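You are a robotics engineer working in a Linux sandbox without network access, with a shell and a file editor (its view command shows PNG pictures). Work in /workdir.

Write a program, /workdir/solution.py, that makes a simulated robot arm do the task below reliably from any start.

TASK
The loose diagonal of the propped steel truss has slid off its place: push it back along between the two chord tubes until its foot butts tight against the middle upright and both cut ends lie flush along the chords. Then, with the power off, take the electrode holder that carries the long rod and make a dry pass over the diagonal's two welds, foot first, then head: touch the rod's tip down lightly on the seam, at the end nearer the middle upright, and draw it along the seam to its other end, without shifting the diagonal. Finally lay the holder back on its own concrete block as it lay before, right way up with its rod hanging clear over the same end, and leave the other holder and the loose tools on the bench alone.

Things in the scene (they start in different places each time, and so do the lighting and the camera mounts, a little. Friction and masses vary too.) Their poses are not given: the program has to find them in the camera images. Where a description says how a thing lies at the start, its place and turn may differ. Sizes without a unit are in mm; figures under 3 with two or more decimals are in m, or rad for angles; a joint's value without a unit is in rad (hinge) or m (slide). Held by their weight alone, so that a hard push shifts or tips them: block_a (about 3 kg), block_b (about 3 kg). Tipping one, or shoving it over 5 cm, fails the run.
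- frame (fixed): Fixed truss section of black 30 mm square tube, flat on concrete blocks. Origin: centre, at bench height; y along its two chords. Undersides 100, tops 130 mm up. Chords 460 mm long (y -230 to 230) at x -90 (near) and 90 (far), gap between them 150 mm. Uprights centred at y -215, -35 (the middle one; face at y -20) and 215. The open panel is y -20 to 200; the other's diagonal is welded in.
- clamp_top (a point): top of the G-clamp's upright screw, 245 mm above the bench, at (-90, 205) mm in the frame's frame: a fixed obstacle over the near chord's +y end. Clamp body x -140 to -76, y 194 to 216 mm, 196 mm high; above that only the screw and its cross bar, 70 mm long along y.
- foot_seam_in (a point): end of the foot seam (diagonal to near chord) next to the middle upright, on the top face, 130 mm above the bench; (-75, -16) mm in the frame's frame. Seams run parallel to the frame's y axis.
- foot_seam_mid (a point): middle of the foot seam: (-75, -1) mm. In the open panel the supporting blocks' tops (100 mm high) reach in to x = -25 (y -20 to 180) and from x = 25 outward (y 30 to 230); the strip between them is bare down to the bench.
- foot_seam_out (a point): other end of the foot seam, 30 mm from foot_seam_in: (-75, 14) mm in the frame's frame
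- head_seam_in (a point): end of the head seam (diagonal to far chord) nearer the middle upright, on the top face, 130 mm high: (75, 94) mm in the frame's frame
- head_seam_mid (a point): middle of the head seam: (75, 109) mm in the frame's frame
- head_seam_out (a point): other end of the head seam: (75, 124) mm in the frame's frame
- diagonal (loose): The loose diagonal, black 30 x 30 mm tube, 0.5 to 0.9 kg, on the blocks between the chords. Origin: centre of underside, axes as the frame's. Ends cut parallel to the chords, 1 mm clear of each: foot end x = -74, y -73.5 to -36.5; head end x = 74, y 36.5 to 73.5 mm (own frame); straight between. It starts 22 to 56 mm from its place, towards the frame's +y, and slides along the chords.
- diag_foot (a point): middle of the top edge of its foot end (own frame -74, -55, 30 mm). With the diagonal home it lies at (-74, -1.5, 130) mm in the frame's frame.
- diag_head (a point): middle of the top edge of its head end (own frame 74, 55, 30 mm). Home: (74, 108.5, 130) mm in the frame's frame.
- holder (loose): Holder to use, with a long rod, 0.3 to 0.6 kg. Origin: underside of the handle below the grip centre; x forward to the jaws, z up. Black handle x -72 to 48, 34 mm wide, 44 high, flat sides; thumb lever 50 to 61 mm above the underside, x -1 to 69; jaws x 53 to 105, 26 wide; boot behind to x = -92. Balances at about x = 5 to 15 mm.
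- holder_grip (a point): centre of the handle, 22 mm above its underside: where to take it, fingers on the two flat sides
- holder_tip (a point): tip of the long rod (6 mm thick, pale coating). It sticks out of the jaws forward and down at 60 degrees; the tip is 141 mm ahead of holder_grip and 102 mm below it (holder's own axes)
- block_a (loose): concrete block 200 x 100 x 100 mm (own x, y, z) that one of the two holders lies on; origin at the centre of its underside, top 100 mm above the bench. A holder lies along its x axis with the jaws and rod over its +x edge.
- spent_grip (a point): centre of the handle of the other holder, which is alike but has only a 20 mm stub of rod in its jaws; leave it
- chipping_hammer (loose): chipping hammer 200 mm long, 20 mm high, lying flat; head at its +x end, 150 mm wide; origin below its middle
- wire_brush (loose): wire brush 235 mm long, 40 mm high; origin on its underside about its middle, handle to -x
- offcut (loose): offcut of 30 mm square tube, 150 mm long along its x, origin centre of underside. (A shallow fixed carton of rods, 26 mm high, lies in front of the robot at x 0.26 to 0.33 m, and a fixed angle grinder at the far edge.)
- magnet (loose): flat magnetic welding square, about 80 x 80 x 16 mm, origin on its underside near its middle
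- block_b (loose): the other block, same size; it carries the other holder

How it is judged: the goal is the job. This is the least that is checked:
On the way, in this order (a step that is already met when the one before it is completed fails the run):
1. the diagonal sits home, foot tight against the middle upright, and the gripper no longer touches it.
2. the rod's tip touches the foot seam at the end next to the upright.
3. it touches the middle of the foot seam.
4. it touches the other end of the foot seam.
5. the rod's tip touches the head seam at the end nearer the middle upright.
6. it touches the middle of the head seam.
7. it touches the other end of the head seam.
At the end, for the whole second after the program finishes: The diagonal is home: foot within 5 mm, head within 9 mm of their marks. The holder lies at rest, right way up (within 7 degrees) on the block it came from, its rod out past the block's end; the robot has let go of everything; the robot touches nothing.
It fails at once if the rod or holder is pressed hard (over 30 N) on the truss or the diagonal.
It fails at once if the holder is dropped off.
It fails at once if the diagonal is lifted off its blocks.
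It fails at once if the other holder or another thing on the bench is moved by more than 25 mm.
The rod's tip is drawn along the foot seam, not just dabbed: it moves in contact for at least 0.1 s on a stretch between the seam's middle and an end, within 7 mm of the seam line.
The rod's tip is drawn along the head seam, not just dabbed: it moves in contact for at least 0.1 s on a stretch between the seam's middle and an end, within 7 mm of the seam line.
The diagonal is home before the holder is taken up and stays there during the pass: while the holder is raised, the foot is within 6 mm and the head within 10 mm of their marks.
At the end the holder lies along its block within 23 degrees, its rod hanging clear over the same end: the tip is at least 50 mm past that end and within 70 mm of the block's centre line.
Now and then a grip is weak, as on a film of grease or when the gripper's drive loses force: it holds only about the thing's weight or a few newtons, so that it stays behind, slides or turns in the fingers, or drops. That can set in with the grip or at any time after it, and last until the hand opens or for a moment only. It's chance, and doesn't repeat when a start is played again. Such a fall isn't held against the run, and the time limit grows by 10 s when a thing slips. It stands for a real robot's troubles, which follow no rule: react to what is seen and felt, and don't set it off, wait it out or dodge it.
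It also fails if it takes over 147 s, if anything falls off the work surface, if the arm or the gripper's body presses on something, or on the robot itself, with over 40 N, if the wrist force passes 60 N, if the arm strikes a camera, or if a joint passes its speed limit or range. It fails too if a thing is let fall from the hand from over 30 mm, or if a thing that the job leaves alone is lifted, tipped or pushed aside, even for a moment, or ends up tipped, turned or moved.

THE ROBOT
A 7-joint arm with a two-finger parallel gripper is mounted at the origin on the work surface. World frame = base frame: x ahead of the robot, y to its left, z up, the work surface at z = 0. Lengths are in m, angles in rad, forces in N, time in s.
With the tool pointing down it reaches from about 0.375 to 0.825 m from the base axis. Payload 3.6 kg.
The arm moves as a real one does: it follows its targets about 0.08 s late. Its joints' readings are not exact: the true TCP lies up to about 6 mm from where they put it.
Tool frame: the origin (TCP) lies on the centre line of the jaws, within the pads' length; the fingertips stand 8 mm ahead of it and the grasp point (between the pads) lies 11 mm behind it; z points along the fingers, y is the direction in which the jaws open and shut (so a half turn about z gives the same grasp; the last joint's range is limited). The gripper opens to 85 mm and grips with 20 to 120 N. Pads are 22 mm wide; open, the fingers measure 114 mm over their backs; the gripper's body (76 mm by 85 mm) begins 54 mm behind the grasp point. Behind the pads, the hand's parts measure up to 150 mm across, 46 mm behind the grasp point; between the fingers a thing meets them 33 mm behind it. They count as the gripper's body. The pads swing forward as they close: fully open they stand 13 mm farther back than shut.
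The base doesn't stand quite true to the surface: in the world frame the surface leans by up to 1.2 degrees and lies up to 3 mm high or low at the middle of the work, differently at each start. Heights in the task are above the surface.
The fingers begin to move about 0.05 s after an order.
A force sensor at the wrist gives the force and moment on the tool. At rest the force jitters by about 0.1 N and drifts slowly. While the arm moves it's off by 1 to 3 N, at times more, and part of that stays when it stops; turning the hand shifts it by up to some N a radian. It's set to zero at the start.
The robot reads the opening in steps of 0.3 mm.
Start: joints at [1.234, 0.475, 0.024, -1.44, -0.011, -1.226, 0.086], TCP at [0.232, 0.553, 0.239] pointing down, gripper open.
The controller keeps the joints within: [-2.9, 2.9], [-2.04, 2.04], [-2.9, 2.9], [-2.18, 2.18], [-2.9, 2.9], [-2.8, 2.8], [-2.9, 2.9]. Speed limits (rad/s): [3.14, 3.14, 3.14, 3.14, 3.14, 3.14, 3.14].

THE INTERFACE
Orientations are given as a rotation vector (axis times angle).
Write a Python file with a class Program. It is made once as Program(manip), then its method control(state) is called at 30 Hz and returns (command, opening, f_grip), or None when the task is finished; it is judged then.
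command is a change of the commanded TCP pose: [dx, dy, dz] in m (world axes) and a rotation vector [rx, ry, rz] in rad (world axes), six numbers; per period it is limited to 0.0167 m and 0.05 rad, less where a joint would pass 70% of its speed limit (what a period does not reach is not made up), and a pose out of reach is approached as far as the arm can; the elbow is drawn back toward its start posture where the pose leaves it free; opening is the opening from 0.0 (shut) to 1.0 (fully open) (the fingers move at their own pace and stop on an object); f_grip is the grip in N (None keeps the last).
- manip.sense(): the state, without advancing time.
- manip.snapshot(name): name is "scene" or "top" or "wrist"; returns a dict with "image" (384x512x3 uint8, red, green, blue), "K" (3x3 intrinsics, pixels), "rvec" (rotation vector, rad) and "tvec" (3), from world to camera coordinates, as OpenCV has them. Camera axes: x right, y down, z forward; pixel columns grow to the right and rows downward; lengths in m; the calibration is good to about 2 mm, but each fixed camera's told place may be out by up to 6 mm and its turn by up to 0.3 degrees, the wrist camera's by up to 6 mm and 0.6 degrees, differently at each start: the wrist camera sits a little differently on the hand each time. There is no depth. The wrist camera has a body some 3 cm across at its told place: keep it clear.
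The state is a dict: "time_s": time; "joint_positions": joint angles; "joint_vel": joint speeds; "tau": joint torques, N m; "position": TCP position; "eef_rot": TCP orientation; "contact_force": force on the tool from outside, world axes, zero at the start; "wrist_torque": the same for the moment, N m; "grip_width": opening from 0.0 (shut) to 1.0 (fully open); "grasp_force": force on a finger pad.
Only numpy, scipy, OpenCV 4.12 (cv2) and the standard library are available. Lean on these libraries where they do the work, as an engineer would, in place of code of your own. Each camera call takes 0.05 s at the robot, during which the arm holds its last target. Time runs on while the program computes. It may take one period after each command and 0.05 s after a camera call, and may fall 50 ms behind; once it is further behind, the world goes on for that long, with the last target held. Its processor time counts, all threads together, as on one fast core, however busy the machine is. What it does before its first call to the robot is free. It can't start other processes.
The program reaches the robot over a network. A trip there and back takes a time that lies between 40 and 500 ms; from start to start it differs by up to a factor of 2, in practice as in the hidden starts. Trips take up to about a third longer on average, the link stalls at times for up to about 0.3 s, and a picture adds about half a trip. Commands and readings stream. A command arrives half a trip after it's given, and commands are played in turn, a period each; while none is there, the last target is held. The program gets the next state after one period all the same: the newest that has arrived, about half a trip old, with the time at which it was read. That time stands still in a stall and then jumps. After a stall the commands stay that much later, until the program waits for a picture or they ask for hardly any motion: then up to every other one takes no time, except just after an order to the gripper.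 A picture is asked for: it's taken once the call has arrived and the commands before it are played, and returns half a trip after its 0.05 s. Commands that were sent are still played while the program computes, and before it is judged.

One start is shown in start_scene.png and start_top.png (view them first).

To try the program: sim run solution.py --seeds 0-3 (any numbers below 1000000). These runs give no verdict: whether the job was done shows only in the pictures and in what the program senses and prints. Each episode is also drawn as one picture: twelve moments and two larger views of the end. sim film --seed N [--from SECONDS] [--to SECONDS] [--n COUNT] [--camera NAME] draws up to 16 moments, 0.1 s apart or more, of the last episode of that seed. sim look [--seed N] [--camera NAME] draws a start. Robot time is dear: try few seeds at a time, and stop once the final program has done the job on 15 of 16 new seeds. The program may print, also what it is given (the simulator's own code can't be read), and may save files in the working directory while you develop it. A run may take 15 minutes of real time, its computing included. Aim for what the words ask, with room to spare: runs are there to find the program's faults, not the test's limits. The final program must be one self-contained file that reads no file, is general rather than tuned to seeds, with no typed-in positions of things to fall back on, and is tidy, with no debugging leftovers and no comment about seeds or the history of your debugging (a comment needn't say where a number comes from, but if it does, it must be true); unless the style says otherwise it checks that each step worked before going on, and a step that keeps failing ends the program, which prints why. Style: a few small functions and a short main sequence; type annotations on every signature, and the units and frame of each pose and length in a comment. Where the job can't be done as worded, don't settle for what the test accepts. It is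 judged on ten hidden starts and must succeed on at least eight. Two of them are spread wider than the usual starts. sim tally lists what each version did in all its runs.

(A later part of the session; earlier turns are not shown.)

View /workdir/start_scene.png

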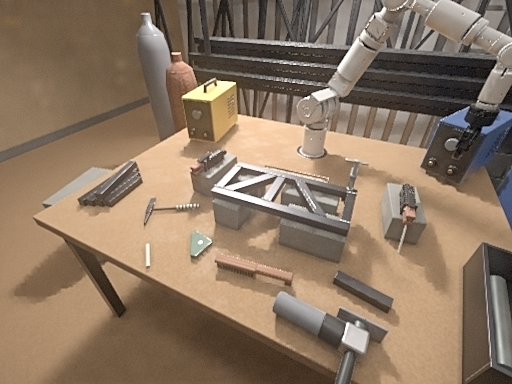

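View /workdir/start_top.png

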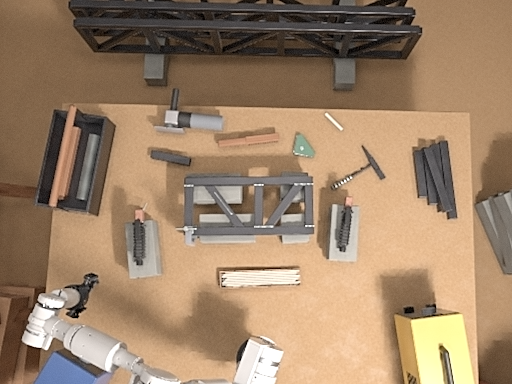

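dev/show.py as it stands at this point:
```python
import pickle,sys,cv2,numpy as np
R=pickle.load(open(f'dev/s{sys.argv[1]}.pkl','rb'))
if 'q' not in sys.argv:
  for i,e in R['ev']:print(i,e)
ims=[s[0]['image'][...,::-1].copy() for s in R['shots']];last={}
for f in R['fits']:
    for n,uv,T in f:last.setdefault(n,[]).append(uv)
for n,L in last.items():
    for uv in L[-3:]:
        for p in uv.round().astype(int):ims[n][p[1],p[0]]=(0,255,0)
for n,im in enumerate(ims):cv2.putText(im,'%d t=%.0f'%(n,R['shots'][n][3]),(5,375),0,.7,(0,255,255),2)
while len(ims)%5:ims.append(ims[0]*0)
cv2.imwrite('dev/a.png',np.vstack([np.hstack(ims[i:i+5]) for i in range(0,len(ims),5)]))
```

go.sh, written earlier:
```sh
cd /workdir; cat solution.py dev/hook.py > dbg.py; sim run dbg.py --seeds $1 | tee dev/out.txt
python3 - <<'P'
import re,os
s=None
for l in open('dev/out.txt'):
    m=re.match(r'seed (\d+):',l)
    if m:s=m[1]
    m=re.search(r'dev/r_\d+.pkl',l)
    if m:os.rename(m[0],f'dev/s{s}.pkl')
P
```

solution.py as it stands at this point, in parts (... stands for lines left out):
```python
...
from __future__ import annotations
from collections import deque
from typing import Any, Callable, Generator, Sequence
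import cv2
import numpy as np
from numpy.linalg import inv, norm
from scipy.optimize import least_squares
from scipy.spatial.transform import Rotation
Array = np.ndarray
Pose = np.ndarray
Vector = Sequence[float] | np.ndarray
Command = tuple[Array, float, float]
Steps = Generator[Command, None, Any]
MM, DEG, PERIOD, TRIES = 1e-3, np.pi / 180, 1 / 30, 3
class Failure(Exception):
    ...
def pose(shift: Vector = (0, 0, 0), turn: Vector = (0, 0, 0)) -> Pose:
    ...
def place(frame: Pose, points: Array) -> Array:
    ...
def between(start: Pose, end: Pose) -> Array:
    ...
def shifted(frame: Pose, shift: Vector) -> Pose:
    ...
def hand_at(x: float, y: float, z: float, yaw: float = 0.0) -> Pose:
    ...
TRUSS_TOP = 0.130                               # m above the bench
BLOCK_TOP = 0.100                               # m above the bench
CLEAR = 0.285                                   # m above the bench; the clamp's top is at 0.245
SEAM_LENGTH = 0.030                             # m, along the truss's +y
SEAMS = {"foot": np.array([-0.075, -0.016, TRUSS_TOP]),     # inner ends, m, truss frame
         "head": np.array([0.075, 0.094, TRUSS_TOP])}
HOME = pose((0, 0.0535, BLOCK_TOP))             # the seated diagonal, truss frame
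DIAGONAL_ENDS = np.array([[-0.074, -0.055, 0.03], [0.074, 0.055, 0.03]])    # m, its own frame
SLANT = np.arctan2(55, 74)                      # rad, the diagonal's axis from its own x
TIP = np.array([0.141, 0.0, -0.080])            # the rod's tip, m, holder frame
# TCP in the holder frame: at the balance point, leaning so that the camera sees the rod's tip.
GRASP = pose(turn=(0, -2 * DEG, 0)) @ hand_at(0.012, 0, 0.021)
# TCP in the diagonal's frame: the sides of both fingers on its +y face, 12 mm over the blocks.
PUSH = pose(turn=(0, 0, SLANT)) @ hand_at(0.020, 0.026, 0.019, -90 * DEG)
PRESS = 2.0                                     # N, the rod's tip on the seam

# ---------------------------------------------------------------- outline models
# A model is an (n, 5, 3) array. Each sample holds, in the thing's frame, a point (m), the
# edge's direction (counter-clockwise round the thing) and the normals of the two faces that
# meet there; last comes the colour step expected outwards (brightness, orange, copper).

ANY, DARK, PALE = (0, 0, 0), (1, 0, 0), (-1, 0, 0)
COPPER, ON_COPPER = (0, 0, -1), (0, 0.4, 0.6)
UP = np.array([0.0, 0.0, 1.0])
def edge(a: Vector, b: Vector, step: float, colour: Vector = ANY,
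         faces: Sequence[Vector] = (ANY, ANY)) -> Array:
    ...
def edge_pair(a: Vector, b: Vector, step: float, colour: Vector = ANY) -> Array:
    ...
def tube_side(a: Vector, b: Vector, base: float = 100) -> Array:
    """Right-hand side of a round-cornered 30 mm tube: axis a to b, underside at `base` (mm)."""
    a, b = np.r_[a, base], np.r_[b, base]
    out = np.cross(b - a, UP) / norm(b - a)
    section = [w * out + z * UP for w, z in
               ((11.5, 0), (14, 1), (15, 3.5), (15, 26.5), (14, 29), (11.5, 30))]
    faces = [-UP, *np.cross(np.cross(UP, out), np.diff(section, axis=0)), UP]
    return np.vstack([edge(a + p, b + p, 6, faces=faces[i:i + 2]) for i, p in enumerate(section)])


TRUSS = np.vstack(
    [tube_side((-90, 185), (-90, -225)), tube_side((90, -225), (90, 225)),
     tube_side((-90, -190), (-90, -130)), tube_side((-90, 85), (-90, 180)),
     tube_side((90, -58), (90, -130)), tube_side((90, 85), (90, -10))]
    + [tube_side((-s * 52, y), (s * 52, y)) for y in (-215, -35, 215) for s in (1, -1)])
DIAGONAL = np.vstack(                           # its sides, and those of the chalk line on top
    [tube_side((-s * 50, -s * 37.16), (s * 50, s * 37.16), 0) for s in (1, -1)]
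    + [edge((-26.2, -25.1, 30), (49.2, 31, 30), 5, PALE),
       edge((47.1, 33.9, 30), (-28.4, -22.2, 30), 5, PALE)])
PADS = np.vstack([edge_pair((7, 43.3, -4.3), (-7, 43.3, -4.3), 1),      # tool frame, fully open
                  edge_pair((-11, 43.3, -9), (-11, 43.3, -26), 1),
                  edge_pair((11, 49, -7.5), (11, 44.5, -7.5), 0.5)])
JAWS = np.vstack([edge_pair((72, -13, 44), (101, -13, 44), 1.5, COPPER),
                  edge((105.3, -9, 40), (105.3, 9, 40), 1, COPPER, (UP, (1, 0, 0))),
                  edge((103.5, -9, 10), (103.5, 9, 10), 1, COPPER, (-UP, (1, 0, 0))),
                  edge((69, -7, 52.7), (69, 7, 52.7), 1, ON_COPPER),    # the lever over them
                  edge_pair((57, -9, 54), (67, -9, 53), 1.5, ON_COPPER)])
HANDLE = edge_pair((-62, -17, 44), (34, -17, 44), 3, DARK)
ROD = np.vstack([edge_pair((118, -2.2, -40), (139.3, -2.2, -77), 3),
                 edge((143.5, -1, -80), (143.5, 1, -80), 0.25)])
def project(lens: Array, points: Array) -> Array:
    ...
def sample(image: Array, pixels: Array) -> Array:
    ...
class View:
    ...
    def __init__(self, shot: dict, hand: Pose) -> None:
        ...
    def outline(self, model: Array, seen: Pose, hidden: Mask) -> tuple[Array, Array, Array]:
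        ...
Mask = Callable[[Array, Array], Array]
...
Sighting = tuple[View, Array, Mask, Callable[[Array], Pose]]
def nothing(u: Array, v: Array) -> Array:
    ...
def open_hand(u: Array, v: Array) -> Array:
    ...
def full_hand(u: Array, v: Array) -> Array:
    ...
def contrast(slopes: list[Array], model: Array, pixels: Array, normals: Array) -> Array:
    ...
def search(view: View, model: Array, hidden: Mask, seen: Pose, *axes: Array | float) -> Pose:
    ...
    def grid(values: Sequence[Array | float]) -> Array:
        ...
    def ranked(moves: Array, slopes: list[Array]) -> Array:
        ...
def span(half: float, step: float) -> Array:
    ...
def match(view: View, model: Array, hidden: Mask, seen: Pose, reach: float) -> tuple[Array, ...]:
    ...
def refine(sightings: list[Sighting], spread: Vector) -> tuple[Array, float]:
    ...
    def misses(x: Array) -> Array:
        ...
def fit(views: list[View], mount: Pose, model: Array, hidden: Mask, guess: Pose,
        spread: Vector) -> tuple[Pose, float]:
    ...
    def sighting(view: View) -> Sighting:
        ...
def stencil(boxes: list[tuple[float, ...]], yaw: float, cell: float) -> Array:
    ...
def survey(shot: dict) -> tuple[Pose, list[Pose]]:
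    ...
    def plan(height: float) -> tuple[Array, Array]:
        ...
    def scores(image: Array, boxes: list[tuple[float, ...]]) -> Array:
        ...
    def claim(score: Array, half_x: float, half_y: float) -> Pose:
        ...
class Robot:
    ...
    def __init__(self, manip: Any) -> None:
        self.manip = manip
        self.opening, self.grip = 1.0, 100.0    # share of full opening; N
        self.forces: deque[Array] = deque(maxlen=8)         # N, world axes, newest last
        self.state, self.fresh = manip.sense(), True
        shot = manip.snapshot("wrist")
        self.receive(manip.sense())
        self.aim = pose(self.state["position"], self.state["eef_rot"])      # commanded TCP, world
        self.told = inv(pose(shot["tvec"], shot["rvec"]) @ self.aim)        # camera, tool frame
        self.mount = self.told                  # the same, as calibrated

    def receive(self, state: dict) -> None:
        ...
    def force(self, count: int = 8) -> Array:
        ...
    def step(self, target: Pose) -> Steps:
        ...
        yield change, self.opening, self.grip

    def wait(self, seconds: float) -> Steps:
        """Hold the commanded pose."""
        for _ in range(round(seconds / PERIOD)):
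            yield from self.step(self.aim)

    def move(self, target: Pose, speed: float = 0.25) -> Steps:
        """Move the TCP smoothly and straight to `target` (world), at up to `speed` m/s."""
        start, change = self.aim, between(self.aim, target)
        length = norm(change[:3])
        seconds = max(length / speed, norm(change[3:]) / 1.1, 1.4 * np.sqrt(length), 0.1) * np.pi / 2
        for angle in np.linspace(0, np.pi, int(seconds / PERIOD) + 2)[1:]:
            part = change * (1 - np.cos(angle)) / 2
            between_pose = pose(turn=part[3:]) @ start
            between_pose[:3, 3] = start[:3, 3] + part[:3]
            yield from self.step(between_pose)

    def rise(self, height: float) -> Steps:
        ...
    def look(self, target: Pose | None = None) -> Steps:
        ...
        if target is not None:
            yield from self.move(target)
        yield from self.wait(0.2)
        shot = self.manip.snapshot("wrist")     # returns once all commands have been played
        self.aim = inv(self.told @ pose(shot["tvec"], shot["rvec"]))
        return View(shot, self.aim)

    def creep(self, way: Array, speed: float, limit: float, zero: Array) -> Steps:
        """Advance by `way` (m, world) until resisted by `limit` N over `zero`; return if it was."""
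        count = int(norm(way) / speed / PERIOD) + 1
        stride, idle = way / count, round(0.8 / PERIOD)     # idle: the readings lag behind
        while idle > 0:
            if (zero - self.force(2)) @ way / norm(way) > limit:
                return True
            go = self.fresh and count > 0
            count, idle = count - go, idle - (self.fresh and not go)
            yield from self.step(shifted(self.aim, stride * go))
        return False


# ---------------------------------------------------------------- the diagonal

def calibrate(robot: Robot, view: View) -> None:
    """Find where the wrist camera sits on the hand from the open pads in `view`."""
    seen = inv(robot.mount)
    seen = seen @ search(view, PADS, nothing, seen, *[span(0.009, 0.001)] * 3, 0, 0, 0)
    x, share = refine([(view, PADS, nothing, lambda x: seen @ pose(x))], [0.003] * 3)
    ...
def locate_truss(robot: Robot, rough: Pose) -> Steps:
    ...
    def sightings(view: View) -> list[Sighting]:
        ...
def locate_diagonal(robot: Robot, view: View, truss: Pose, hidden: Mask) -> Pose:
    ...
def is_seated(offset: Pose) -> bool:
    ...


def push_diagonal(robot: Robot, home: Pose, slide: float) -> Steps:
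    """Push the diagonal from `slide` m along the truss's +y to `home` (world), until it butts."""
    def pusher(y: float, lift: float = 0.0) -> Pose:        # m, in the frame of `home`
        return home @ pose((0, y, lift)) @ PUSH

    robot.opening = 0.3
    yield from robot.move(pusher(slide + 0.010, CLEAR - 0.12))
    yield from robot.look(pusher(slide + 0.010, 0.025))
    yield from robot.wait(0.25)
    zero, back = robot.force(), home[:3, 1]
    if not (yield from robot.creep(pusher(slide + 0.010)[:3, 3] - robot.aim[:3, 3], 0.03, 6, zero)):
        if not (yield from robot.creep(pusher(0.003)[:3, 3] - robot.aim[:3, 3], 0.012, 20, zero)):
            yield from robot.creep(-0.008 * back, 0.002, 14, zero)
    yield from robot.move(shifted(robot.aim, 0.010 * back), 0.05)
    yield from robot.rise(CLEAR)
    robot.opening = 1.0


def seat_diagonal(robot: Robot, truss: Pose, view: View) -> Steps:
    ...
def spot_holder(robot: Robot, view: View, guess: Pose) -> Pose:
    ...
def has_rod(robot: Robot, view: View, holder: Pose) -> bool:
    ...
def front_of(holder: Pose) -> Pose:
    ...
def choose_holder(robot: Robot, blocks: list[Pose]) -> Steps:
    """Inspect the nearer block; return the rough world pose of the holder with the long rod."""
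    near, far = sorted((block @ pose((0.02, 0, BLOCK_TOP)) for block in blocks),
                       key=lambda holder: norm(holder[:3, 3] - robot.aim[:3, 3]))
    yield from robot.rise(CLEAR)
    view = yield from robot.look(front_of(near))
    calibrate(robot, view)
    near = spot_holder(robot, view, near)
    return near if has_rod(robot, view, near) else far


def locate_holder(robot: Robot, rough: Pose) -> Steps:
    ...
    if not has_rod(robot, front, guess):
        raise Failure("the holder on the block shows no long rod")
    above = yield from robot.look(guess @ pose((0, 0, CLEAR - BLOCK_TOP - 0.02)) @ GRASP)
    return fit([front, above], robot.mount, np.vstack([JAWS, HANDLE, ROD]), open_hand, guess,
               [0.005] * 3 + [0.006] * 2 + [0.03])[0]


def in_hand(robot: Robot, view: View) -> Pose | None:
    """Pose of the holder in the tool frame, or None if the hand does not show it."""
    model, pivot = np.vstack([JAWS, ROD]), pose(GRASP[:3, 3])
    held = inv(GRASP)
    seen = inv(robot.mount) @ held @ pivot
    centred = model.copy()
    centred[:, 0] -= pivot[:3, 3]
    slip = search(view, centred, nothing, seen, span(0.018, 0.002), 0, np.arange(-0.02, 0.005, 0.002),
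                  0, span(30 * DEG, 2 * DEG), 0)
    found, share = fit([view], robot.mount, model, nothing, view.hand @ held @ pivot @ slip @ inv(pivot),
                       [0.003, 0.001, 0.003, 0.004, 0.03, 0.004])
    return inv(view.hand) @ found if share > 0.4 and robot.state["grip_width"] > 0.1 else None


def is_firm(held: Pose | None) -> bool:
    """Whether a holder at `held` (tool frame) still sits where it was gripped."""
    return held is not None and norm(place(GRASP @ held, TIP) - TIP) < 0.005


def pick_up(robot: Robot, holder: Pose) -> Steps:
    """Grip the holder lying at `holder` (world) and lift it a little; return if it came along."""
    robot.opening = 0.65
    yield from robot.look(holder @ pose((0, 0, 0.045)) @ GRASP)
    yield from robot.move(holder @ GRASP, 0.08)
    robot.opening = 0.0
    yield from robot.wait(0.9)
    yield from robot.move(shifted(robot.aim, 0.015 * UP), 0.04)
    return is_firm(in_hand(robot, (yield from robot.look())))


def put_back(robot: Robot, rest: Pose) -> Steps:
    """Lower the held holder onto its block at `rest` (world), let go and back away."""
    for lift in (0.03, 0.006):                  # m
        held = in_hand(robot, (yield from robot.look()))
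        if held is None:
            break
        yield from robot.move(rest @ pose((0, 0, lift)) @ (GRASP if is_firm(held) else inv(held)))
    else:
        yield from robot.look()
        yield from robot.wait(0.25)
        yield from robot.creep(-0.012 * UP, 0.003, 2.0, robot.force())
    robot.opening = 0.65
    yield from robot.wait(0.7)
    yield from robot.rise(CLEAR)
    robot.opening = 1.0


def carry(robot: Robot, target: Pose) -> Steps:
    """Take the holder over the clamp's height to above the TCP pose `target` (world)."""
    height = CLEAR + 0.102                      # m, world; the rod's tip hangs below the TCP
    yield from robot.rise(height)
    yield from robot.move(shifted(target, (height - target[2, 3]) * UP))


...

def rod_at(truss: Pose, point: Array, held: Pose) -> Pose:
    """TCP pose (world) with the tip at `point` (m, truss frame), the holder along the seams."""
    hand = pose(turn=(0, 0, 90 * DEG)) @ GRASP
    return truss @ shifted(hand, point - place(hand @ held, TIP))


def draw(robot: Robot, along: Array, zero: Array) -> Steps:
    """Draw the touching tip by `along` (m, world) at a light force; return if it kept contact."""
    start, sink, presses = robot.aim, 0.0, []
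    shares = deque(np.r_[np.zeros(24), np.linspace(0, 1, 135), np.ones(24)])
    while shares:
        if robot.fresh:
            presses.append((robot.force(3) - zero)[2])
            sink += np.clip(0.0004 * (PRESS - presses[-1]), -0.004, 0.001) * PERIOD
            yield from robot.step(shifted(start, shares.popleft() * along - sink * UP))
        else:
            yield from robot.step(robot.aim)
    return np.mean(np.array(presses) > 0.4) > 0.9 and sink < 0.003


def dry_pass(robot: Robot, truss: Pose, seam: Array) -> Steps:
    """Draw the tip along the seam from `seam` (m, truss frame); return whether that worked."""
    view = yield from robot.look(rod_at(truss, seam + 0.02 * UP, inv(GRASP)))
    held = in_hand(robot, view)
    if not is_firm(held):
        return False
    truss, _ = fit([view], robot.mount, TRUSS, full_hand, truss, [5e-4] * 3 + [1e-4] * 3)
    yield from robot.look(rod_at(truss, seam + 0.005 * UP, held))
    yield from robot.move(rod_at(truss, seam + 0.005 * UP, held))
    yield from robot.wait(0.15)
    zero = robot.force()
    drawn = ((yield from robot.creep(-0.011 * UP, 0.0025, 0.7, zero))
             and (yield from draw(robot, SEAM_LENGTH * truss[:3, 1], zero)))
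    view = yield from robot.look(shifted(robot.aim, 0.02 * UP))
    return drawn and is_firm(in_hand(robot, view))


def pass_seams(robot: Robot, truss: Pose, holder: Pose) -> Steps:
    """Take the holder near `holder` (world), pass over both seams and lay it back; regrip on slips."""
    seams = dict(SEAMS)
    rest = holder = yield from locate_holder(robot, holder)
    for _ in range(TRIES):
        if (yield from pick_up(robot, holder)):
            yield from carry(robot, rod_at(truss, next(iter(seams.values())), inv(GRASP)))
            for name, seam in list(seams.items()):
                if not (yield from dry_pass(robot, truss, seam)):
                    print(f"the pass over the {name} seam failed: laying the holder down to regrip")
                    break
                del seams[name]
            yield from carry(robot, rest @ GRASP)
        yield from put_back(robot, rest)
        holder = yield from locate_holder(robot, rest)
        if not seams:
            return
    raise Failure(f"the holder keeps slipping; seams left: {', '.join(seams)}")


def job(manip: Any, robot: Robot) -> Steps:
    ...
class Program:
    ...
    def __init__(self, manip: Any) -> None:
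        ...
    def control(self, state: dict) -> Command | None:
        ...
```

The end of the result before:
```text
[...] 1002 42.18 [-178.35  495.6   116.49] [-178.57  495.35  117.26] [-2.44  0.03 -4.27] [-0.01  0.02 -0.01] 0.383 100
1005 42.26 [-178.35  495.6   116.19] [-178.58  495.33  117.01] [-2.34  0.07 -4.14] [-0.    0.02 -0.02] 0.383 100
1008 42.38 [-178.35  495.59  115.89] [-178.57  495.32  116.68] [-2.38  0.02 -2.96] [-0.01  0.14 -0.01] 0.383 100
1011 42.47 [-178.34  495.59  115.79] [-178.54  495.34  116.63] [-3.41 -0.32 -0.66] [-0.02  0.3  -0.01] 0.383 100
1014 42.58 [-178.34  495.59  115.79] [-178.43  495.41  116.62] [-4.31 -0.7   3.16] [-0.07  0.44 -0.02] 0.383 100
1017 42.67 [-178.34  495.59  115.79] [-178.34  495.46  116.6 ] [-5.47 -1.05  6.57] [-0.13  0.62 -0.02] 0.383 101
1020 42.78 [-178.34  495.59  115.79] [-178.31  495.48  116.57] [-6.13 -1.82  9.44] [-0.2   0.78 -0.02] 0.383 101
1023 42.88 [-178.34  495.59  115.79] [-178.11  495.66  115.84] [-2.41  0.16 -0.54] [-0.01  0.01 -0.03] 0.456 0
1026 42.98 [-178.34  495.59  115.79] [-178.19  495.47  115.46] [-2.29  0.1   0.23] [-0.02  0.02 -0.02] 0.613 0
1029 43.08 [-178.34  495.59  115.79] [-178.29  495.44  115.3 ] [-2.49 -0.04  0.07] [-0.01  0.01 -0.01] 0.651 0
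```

```bash
cd /workdir; cat > dev/ih.py <<'E'
import sys,pickle;sys.path.insert(0,'.')
from solution import *
R=pickle.load(open(f'dev/s{sys.argv[1]}.pkl','rb'));ims=[];k=7
for n in map(int,sys.argv[2:]):
    v=View(*R['shots'][n][:2]);im=cv2.resize(R['shots'][n][0]['image'][:190,220:290,::-1],None,fx=k,fy=k,interpolation=cv2.INTER_CUBIC)
    T=[T for f in R['fits'] for m,uv,T in f if m==n and len(uv) and abs(uv[:,0]-256).max()<70]
    for T,c in [(inv(R['mount'])@inv(GRASP),(255,0,0))]+[(t,(0,255,0)) for t in T[-1:]]:
        for p in v.outline(np.vstack([JAWS,ROD]),T,nothing)[1]:cv2.circle(im,tuple(((p-[220,0]+.5)*k).astype(int)),2,c,-1)
    ims.append(im)
cv2.imwrite('dev/a.png',np.hstack(ims))
E
python3 dev/ih.py 1 8 9 16 19
```

View /workdir/dev/a.png

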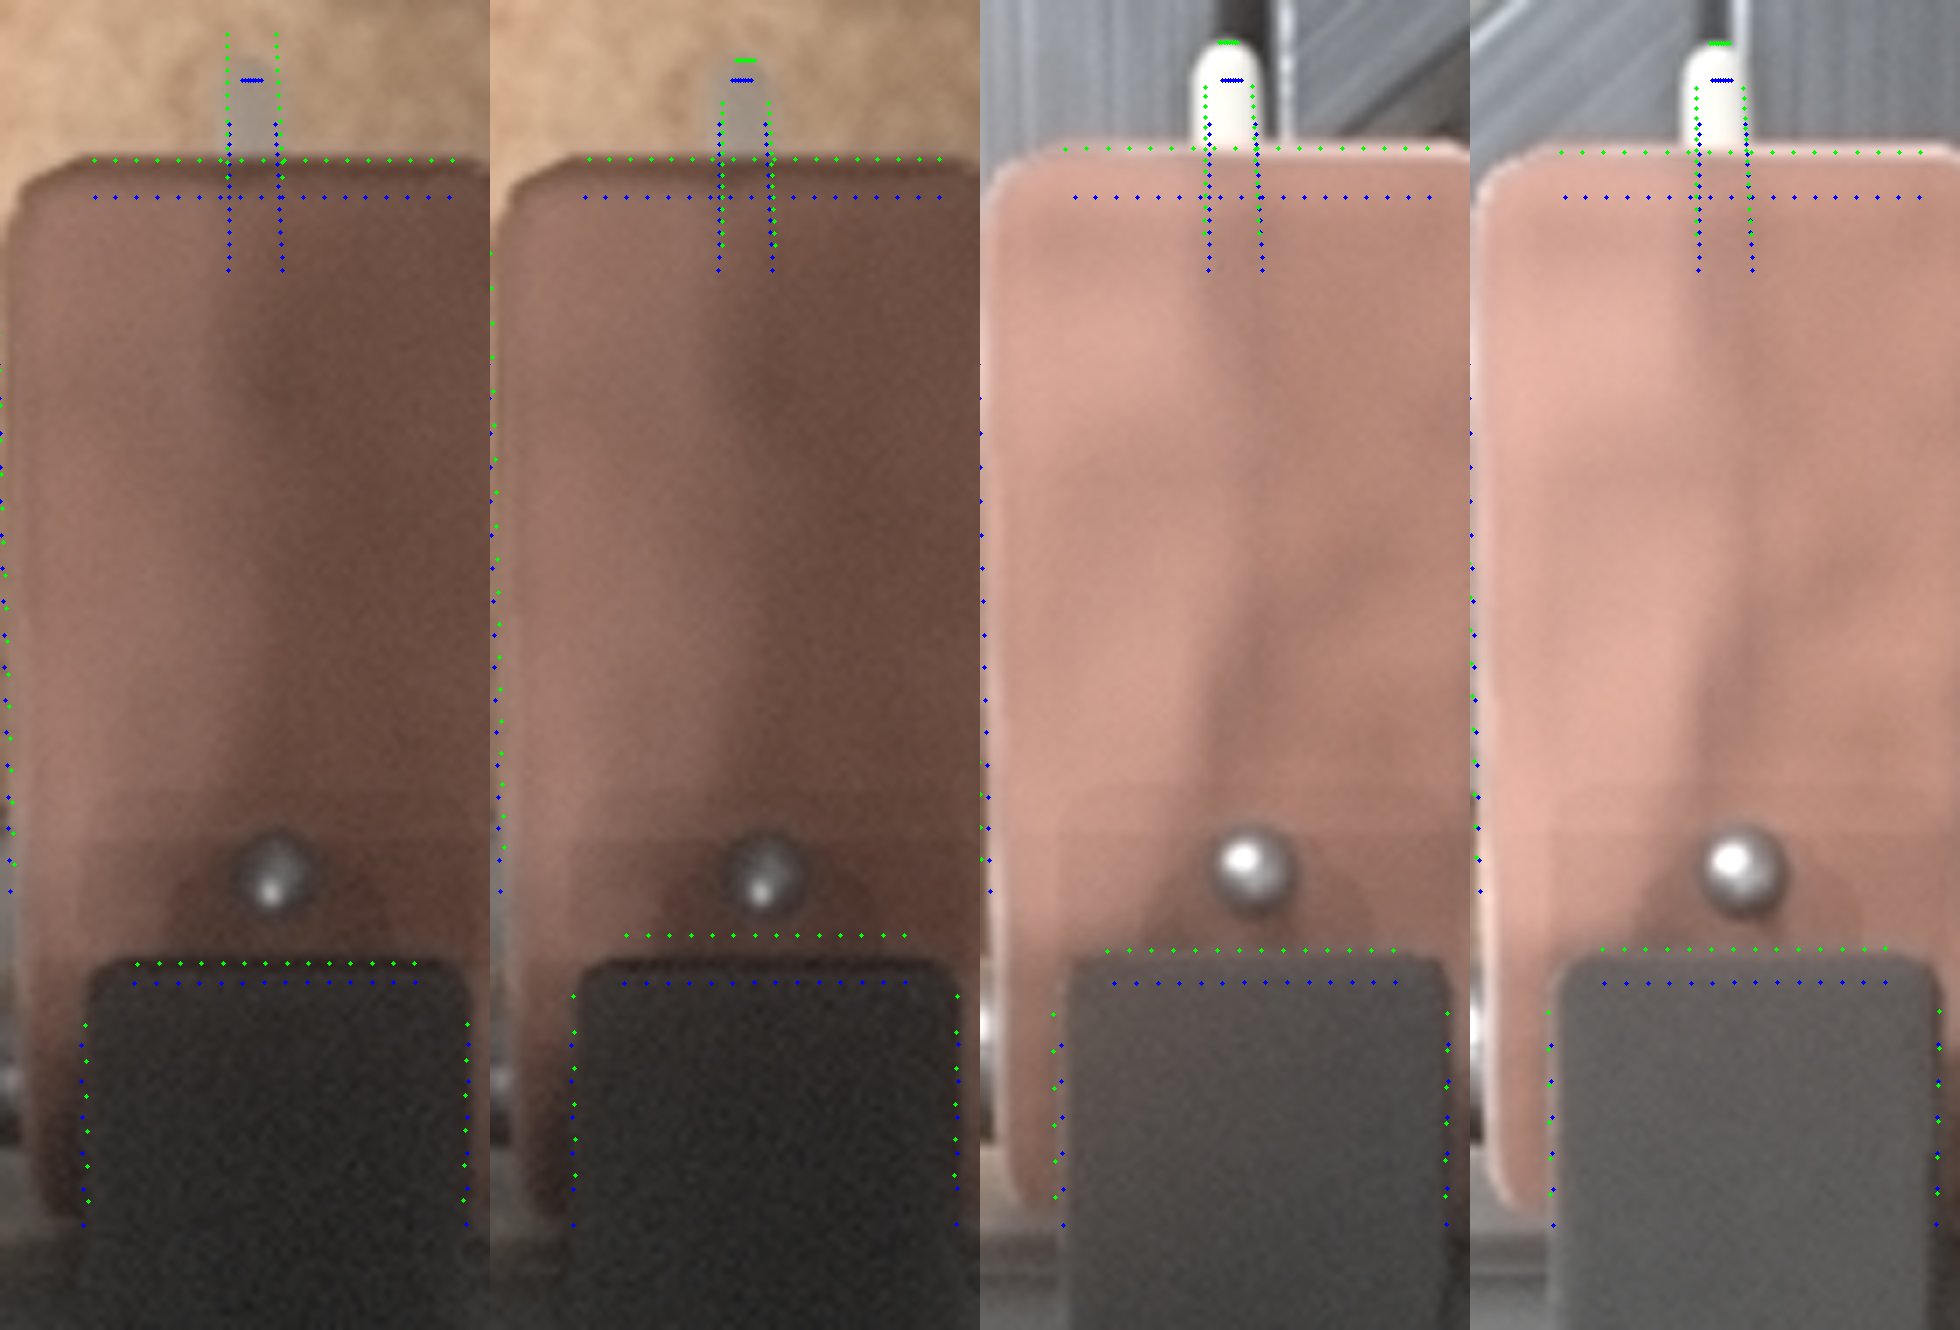

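```bash
cd /workdir; python3 - <<'E'
s=open('solution.py').read()
def rep(a,b,new):
    global s
    i=s.index(a);j=s.index(b,i);s=s[:i]+new+s[j:]
s=s.replace("edge((105.3, -9, 40), (105.3, 9, 40)","edge((105.3, -8, 43.5), (105.3, 8, 43.5)")
rep("ROD = ","\n\n\n# ---",'''ROD = np.vstack([edge_pair((131, -2.7, -62.7), (140, -2.7, -78.3), 2),   # its last stretch
                 edge((144, -1, -80), (144, 1, -80), 0.2)])''')
s=s.replace("PRESS = 2.0                                     # N, the rod's tip on the seam","PRESS = (3.5, 7.0)                              # N, band kept by the rod's tip on the seam")
s=s.replace("1.0, 100.0 ","1.0, 120.0 ")
s=s.replace("speed: float = 0.25","speed: float = 0.35").replace("norm(change[3:]) / 1.1, 1.4 * np.sqrt(length)","norm(change[3:]) / 1.2, 1.5 * np.sqrt(length)")
rep("    def creep(","\n\n# ----",'''    def creep(self, way: Array, speed: float, limit: float, zero: Array) -> Steps:
        """Advance by `way` (m, world) until resisted by `limit` N over `zero`; return if it was.

        Sideways the hand gives way to what it feels, and it stands still while the link stalls.
        """
        ahead, left = way / norm(way), norm(way)
        while left > 0:
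            force = self.force(2) - zero
            if -force @ ahead > limit:
                return True
            stride = (speed * ahead + GIVE * (force - force @ ahead * ahead)) * PERIOD * self.fresh
            left -= stride @ ahead
            yield from self.step(shifted(self.aim, stride))
        return False
''')
s=s.replace("PRESS = (","GIVE = 1.2e-4                                   # m/s of sideways yielding per N\nPRESS = (")
rep("    robot.opening = 0.3\n","    yield from robot.rise(CLEAR)\n    robot.opening = 1.0\n\n\ndef seat",'''    robot.opening, back = 0.3, home[:3, 1]
    yield from robot.move(pusher(slide + 0.010, 0.04))
    yield from robot.look(pusher(slide + 0.010))
    yield from robot.wait(0.25)
    zero = robot.force()
    if not (yield from robot.creep(pusher(0.002)[:3, 3] - robot.aim[:3, 3], 0.014, 20, zero)):
        yield from robot.creep(-0.014 * back, 0.0035, 15, zero)
    yield from robot.move(shifted(robot.aim, 0.018 * back), 0.05)
''')
rep("def in_hand(","def is_firm",'''def in_hand(robot: Robot, view: View) -> Pose | None:
    """Pose of the holder in the tool frame, or None if the hand does not show it."""
    pivot = pose(GRASP[:3, 3])                  # holder frame; a slipping holder turns about it
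    model = np.vstack([JAWS, ROD])
    model[:, 0] -= pivot[:3, 3]
    gripped = view.hand @ inv(GRASP) @ pivot
    slip = search(view, model, nothing, inv(view.hand @ robot.mount) @ gripped, span(0.018, 0.002),
                  0, np.arange(-0.02, 0.005, 0.002), 0, span(30 * DEG, 2 * DEG), 0)
    spread = [0.003, 0.001, 0.0015, 0.004, 0.02, 0.004]
    still, moved = (fit([view], robot.mount, model, nothing, gripped @ start, spread)
                    for start in (np.eye(4), slip))
    found, share = moved if moved[1] > still[1] + 0.1 else still
    if share < 0.4 or robot.state["grip_width"] < 0.1:
        return None
    return inv(view.hand) @ found @ inv(pivot)


''')
s=s.replace("TIP) - TIP) < 0.005","TIP) - TIP) < 0.007")
rep("def put_back(","def carry(",'''def put_back(robot: Robot, rest: Pose) -> Steps:
    """Lower the held holder level onto its block at `rest` (world), let go and back away."""
    held = in_hand(robot, (yield from robot.look()))
    if held is not None and not is_firm(held):
        held = in_hand(robot, (yield from robot.look(rest @ pose((0, 0, 0.03)) @ inv(held))))
    if held is not None:
        lift, grasp = (0.005, GRASP) if is_firm(held) else (0.012, inv(held))
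        yield from robot.look(rest @ pose((0, 0, lift)) @ grasp)
        yield from robot.wait(0.25)
        yield from robot.creep(-(lift + 0.010) * UP, 0.0035, 1.8, robot.force())
    robot.opening = 0.65
    yield from robot.wait(0.5)
    yield from robot.rise(CLEAR)
    robot.opening = 1.0


''')
rep("def draw(","def pass_seams",'''def draw(robot: Robot, along: Array, zero: Array) -> Steps:
    """Draw the touching tip by `along` (m, world) at a light force; return if it kept contact."""
    start, sink, presses = robot.aim, 0.0, []
    shares = deque(np.r_[np.zeros(15), np.linspace(0, 1, 105), np.ones(24)])    # one per period
    while shares:
        if robot.fresh:
            press = (robot.force(3) - zero)[2]
            presses.append(press)
            sink += (4e-4 * max(PRESS[0] - press, 0) - 1.5e-4 * max(press - PRESS[1], 0)) * PERIOD
            yield from robot.step(shifted(start, shares.popleft() * along - min(sink, 0.004) * UP))
        else:
            yield from robot.step(robot.aim)
    return np.mean(np.array(presses) > 0.4) > 0.9 and sink < 0.004


def dry_pass(robot: Robot, truss: Pose, seam: Array) -> Steps:
    """Draw the tip along the seam from `seam` (m, truss frame); return False if the grip slips."""
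    for _ in range(TRIES):
        view = yield from robot.look(rod_at(truss, seam + 0.015 * UP, inv(GRASP)))
        held = in_hand(robot, view)
        if not is_firm(held):
            return False
        truss, _ = fit([view], robot.mount, TRUSS, full_hand, truss, [5e-4] * 3 + [1e-4] * 3)
        start = rod_at(truss, seam + 0.004 * UP, held)
        yield from robot.look(start)
        yield from robot.move(start)
        yield from robot.wait(0.1)
        zero = robot.force()
        drawn = ((yield from robot.creep(-0.013 * UP, 0.0025, 0.7, zero))
                 and (yield from draw(robot, SEAM_LENGTH * truss[:3, 1], zero)))
        view = yield from robot.look(shifted(robot.aim, 0.018 * UP))
        if drawn:
            return is_firm(in_hand(robot, view))
    return False


''')
s=s.replace("yield from robot.wait(0.9)","yield from robot.wait(0.6)")
open('solution.py','w').write(s)
E
sed -i 's/^STOP=1/STOP=0/' dev/hook.py; bash dev/go.sh 2-5; for s in 2 3 4 5; do echo == $s; python3 dev/show.py $s | grep -v -E "refine|> "; done
```

```text
seed 2: ran (81.93 s, 1.85 s of it while the program computed)
  peaks (forces smoothed over 0.04 s; joint_speed as a share of its limit): {'wrist_N': 18.46, 'joint_speed': 0.39}
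  printed:
    done
    dev/r_22407802.pkl
seed 3: ran (74.62 s, 1.66 s of it while the program computed)
  peaks (forces smoothed over 0.04 s; joint_speed as a share of its limit): {'wrist_N': 18.66, 'joint_speed': 0.44}
  printed:
    done
    dev/r_22406212.pkl
seed 4: ran (114.59 s, 2.31 s of it while the program computed)
  peaks (forces smoothed over 0.04 s; joint_speed as a share of its limit): {'wrist_N': 18.2, 'joint_speed': 0.58}
  printed:
    the pass over the foot seam failed: laying the holder down to regrip
    done
    dev/r_22413233.pkl
seed 5: ran (96.63 s, 1.88 s of it while the program computed)
  peaks (forces smoothed over 0.04 s; joint_speed as a share of its limit): {'wrist_N': 23.19, 'joint_speed': 0.43}
  printed:
    done
    dev/r_22409785.pkl
seed 2 drawn, picture: /workdir/pics/film_9_2.png
seed 3 drawn, picture: /workdir/pics/film_9_3.png
seed 4 drawn, picture: /workdir/pics/film_9_4.png
seed 5 drawn, picture: /workdir/pics/film_9_5.png
4 run
== 2
0 0.5 survey [array([544.,  84.,   0.,   0.,   0.,  -9.]), array([404., 484.,   0.,   0.,   0.,  18.]), array([ 340., -380.,    0.,    0.,    0.,  -15.])]
59 3.7 calibrate [  73.74   -6.4  -135.53  -12.3   -12.33   89.34]
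59 3.7 spot_holder [418.86 501.63 105.64   0.03  -0.19  16.12]
59 3.7 has_rod False
163 9.0 < locate_truss (array([538.28,  89.99,   0.17,   0.9 ,  -0.1 ,  -9.94]), array([  73.7 ,   -6.76, -135.28,  -12.25,  -12.47,   88.85]))
163 9.0 locate_diagonal [ 0.   46.2   0.01 -0.   -0.   -0.26]
344 17.1 < creep (False, array([554.87, 181.76, 120.96]), array([-1.65,  2.11, -1.3 ]))
462 21.1 < creep (True, array([551.8 , 170.72, 121.17]), array([-0.04, 15.42, -0.48]))
508 22.6 < push_diagonal None
526 23.2 locate_diagonal [-0.   -1.06  0.01 -0.   -0.   -0.82]
609 26.8 spot_holder [ 366.59 -386.36   94.78   -0.03   -0.24  -13.18]
609 26.8 has_rod True
632 28.5 < locate_holder [ 365.64 -385.6    89.22    1.     -0.59  -13.19]
733 33.5 in_hand (array([ 1.26,  0.17, -1.78,  0.17, -0.48,  0.1 ]), array([ 1.92,  0.65, -0.6 ]))
733 33.5 < pick_up True
867 38.9 in_hand (array([ 1.35,  0.09, -1.16, -0.11, -0.7 , -0.04]), array([ 2.31, -0.17,  0.57]))
1003 45.4 < creep (True, array([438.48, -46.07, 225.94]), array([-0.28,  0.1 , -4.39]))
1159 50.6 < draw True
1175 51.1 in_hand (array([ 1.37,  0.05, -1.11, -0.14, -0.65, -0.03]), array([ 2.27, -0.21,  0.5 ]))
1175 51.1 < dry_pass True
1211 53.2 in_hand (array([ 1.45,  0.04, -1.97, -0.1 , -0.64,  0.03]), array([ 2.33, -0.04, -0.39]))
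1348 59.6 < creep (True, array([605.  ,  36.36, 227.57]), array([ 0.02, -0.07, -4.29]))
1500 64.7 < draw True
1516 65.2 in_hand (array([ 1.43, -0.01, -1.78, -0.2 , -0.69,  0.03]), array([ 2.38, -0.22, -0.08]))
1516 65.2 < dry_pass True
1618 69.5 in_hand (array([ 1.33,  0.16, -1.63,  0.16, -0.41,  0.05]), array([ 1.9 ,  0.49, -0.62]))
1742 75.4 < creep (True, array([ 375.66, -389.15,  110.56]), array([-1.16,  0.19, -2.79]))
1787 76.9 < put_back None
1811 77.8 spot_holder [ 366.32 -386.39   91.18    0.98   -0.84  -13.07]
1811 77.8 has_rod True
1835 79.5 < locate_holder [ 365.36 -386.09   88.44    1.24   -0.69  -13.11]
== 3
0 0.4 survey [array([512., -24.,   0.,   0.,   0.,   3.]), array([388., 364.,   0.,   0.,   0.,  18.]), array([ 396., -352.,    0.,    0.,    0.,   -3.])]
62 3.3 calibrate [  68.92   -5.81 -132.07  -12.3   -12.33   89.33]
62 3.3 spot_holder [414.85 388.6   89.33  -0.01   0.02  20.65]
62 3.3 has_rod False
164 8.1 < locate_truss (array([517.6 , -13.22,  -4.2 ,   0.6 ,  -0.84,   2.17]), array([  68.49,   -6.39, -132.07,  -12.41,  -12.06,   89.43]))
164 8.1 locate_diagonal [ 0.   37.24  0.01 -0.    0.    0.08]
308 14.3 < creep (False, array([512.25,  82.62, 115.8 ]), array([-0.53,  0.41, -1.99]))
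436 18.6 < creep (True, array([512.25,  69.6 , 116.03]), array([-2.96, 13.6 ,  1.9 ]))
483 20.2 < push_diagonal None
502 20.8 locate_diagonal [-0.   -0.92  0.01 -0.   -0.   -1.01]
563 23.6 spot_holder [ 429.47 -343.15   87.83   -0.     -0.02   -4.79]
563 23.6 has_rod True
586 24.9 < locate_holder [ 428.72 -342.86   89.1     0.4    -1.26   -4.64]
687 29.4 in_hand (array([ 0.92, -0.16, -1.36,  0.04, -0.4 ,  0.15]), array([ 1.47,  0.26, -0.38]))
687 29.4 < pick_up True
825 34.7 in_hand (array([ 1.67, -0.41, -1.84, -0.17, -1.11,  0.08]), array([ 3.2 , -0.44,  0.9 ]))
965 40.7 < creep (True, array([ 445.38, -167.81,  220.45]), array([-0.4 , -0.03, -3.93]))
1113 45.6 < draw True
1129 46.2 in_hand (array([ 1.67, -0.41, -1.69, -0.19, -1.11,  0.06]), array([ 3.2 , -0.52,  1.05]))
1129 46.2 < dry_pass True
1165 48.0 in_hand (array([ 1.78, -0.41, -2.53, -0.18, -1.22,  0.07]), array([ 3.46, -0.48,  0.49]))
1287 53.4 < creep (True, array([590.02, -49.7 , 223.79]), array([-0.13,  0.12, -4.  ]))
1434 58.3 < draw True
1450 58.8 in_hand (array([ 1.75, -0.37, -2.29, -0.14, -1.22,  0.11]), array([ 3.42, -0.28,  0.72]))
1450 58.8 < dry_pass True
1551 62.8 in_hand (array([ 1.3 ,  0.04, -2.09,  0.23, -0.68, -0.03]), array([ 2.25,  0.29, -0.41]))
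1680 68.5 < creep (True, array([ 439.04, -344.54,  109.95]), array([ 0.41, -0.11, -1.3 ]))
1725 70.0 < put_back None
1749 70.8 spot_holder [ 429.52 -343.12   89.5     0.4    -1.49   -4.61]
1749 70.8 has_rod True
1773 72.4 < locate_holder [ 428.73 -343.11   87.91    0.52   -1.63   -4.5 ]
== 4
0 0.5 survey [array([584.,  84.,   0.,   0.,   0., -12.]), array([344., 408.,   0.,   0.,   0.,   3.]), array([ 396., -400.,    0.,    0.,    0.,   12.])]
67 3.9 calibrate [  67.92   -5.82 -139.2   -12.3   -12.34   89.33]
67 3.9 spot_holder [378.25 408.71 101.95   0.01  -0.19   1.86]
67 3.9 has_rod True
162 8.6 < locate_truss (array([581.32,  82.54,   1.94,  -0.04,   0.88, -10.39]), array([  67.82,   -5.71, -139.36,  -12.32,  -12.19,   89.7 ]))
162 8.6 locate_diagonal [ 0.   35.36  0.   -0.   -0.    0.07]
315 15.4 < creep (False, array([600.71, 175.5 , 121.47]), array([ 2.19,  4.5 , -0.55]))
423 19.0 < creep (True, array([598.36, 165.73, 121.72]), array([ 6.31, 17.53, -1.2 ]))
469 20.5 < push_diagonal None
486 21.1 locate_diagonal [-0.   -1.01  0.   -0.   -0.   -0.83]
539 23.6 spot_holder [379.05 408.88 103.9    0.02  -0.34   1.55]
539 23.6 has_rod True
563 25.0 < locate_holder [377.32 408.42  99.88  -0.22   0.2    1.46]
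664 29.8 in_hand (array([ 1.52, -0.23, -2.61, -0.24, -0.34,  0.02]), array([ 2.  , -0.5 , -1.77]))
664 29.8 < pick_up True
796 34.9 in_hand (array([ 1.52,  0.1 , -1.17,  0.04, -0.31,  0.2 ]), array([ 1.95,  0.64, -0.42]))
938 41.2 < creep (True, array([486.14, -47.17, 232.04]), array([ 0.05, -0.31, -3.14]))
1086 46.1 < draw False
1121 47.9 in_hand (array([ 3.43,  0.11, -2.18,  0.02, -3.39,  0.17]), array([7.91, 0.57, 6.29]))
1121 47.9 < dry_pass False
1217 51.8 in_hand (array([ 2.7 , -0.11, -1.88, -0.23, -2.66, -0.02]), array([ 6.25, -0.48,  4.74]))
1258 53.9 in_hand (array([ 2.58, -0.25, -1.52, -0.21, -2.68,  0.04]), array([ 6.16, -0.42,  5.16]))
1406 60.3 < creep (True, array([386.7 , 408.67, 122.46]), array([ 0.12,  2.28, -0.89]))
1450 61.8 < put_back None
1475 62.5 spot_holder [377.36 409.07 102.51  -0.22   0.04   1.41]
1475 62.5 has_rod True
1499 64.1 < locate_holder [376.21 408.7   98.88  -0.34   0.11   1.41]
1600 68.8 in_hand (array([ 1.78, -0.16, -1.83, -0.12, -0.34,  0.07]), array([ 2.26, -0.15, -0.98]))
1600 68.8 < pick_up True
1732 73.9 in_hand (array([ 1.77,  0.17, -0.34,  0.12, -0.35,  0.24]), array([2.26, 0.93, 0.53]))
1872 80.2 < creep (True, array([486.21, -49.22, 231.06]), array([-0.08, -0.25, -3.04]))
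2023 85.2 < draw True
2039 85.7 in_hand (array([ 1.75,  0.06, -0.41,  0.12, -0.36,  0.3 ]), array([2.25, 0.96, 0.48]))
2039 85.7 < dry_pass True
2075 87.7 in_hand (array([ 1.85,  0.12, -1.19,  0.1 , -0.45,  0.18]), array([ 2.47,  0.7 , -0.09]))
2204 93.4 < creep (True, array([652.64,  30.96, 228.7 ]), array([ 0.1 , -0.54, -2.91]))
2358 98.5 < draw True
2374 99.0 in_hand (array([ 1.73,  0.18, -0.87,  0.06, -0.37,  0.16]), array([2.24, 0.65, 0.04]))
2374 99.0 < dry_pass True
2467 102.9 in_hand (array([ 1.8 ,  0.02, -1.7 , -0.18, -0.38, -0.  ]), array([ 2.33, -0.23, -0.76]))
2582 108.3 < creep (True, array([390.62, 408.07, 119.89]), array([-0.85,  1.99, -1.73]))
2626 109.7 < put_back None
2650 110.5 spot_holder [381.13 408.72 101.8   -0.22  -0.02   1.43]
2650 110.5 has_rod True
2674 112.3 < locate_holder [379.89 408.45  99.39  -0.33   0.12   1.35]
== 5
0 0.6 survey [array([544., 116.,   0.,   0.,   0.,  -6.]), array([392., 428.,   0.,   0.,   0.,  24.]), array([ 364., -300.,    0.,    0.,    0.,   -9.])]
59 3.8 calibrate [  65.01   -7.11 -136.95  -12.31  -12.33   89.33]
59 3.8 spot_holder [405.37 449.46 104.14   0.04  -0.23  24.62]
59 3.8 has_rod False
153 8.9 < locate_truss (array([543.45, 125.19,   1.08,   1.12,   0.05,  -5.38]), array([  65.1 ,   -7.14, -136.94,  -12.35,  -12.44,   89.17]))
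153 8.9 locate_diagonal [-0.   35.55  0.01 -0.   -0.   -0.02]
306 16.2 < creep (False, array([553.28, 220.78, 122.23]), array([ 2.01, -0.5 , -1.32]))
424 20.1 < creep (True, array([551.04, 206.35, 122.5 ]), array([ 3.15, 12.94, -0.56]))
470 21.7 < push_diagonal None
489 22.3 locate_diagonal [ 0.   -0.85  0.01 -0.   -0.   -0.89]
563 25.7 spot_holder [ 398.15 -303.41   91.31   -0.01   -0.15   -8.38]
563 25.7 has_rod True
585 27.4 < locate_holder [ 397.74 -303.32   86.23    0.45   -0.4    -8.37]
686 32.5 in_hand (array([ 1.15, -0.37,  0.98,  0.11, -0.36,  0.19]), array([1.65, 0.26, 1.87]))
686 32.5 < pick_up True
820 38.0 in_hand (array([ 1.97, -0.4 ,  1.18,  0.06, -1.25,  0.12]), array([ 3.68, -0.01,  4.27]))
961 44.7 < creep (True, array([455.97, -21.53, 222.36]), array([-0.41, -0.68, -2.68]))
1112 49.8 < draw True
1128 50.3 in_hand (array([ 2.03, -0.4 ,  1.46,  0.05, -1.27,  0.13]), array([ 3.77, -0.02,  4.6 ]))
1128 50.3 < dry_pass True
1164 52.4 in_hand (array([ 1.47, -0.38,  0.99,  0.11, -0.72,  0.2 ]), array([2.47, 0.28, 2.78]))
1319 59.6 < creep (True, array([615.16,  75.83, 223.79]), array([-0.59, -0.74, -3.04]))
1478 64.8 < draw False
1513 66.9 in_hand (array([ 1.27, -0.4 ,  0.75,  0.12, -0.53,  0.17]), array([2.01, 0.17, 2.06]))
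1659 73.9 < creep (True, array([615.52,  75.19, 223.95]), array([-0.7 , -0.57, -2.96]))
1809 78.8 < draw True
1825 79.4 in_hand (array([ 1.31, -0.35,  0.72,  0.11, -0.59,  0.16]), array([2.12, 0.21, 2.17]))
1825 79.4 < dry_pass True
1922 83.5 in_hand (array([ 1.2 , -0.33,  0.76,  0.1 , -0.42,  0.13]), array([1.78, 0.14, 1.8 ]))
2053 90.0 < creep (True, array([ 407.82, -305.82,  107.11]), array([ 1.64, -0.29, -1.37]))
2098 91.5 < put_back None
2122 92.3 spot_holder [ 397.33 -303.79   89.31    0.44   -0.53   -8.59]
2122 92.3 has_rod True
2146 94.1 < locate_holder [ 397.14 -303.22   88.13    1.47   -0.4    -8.54]
```

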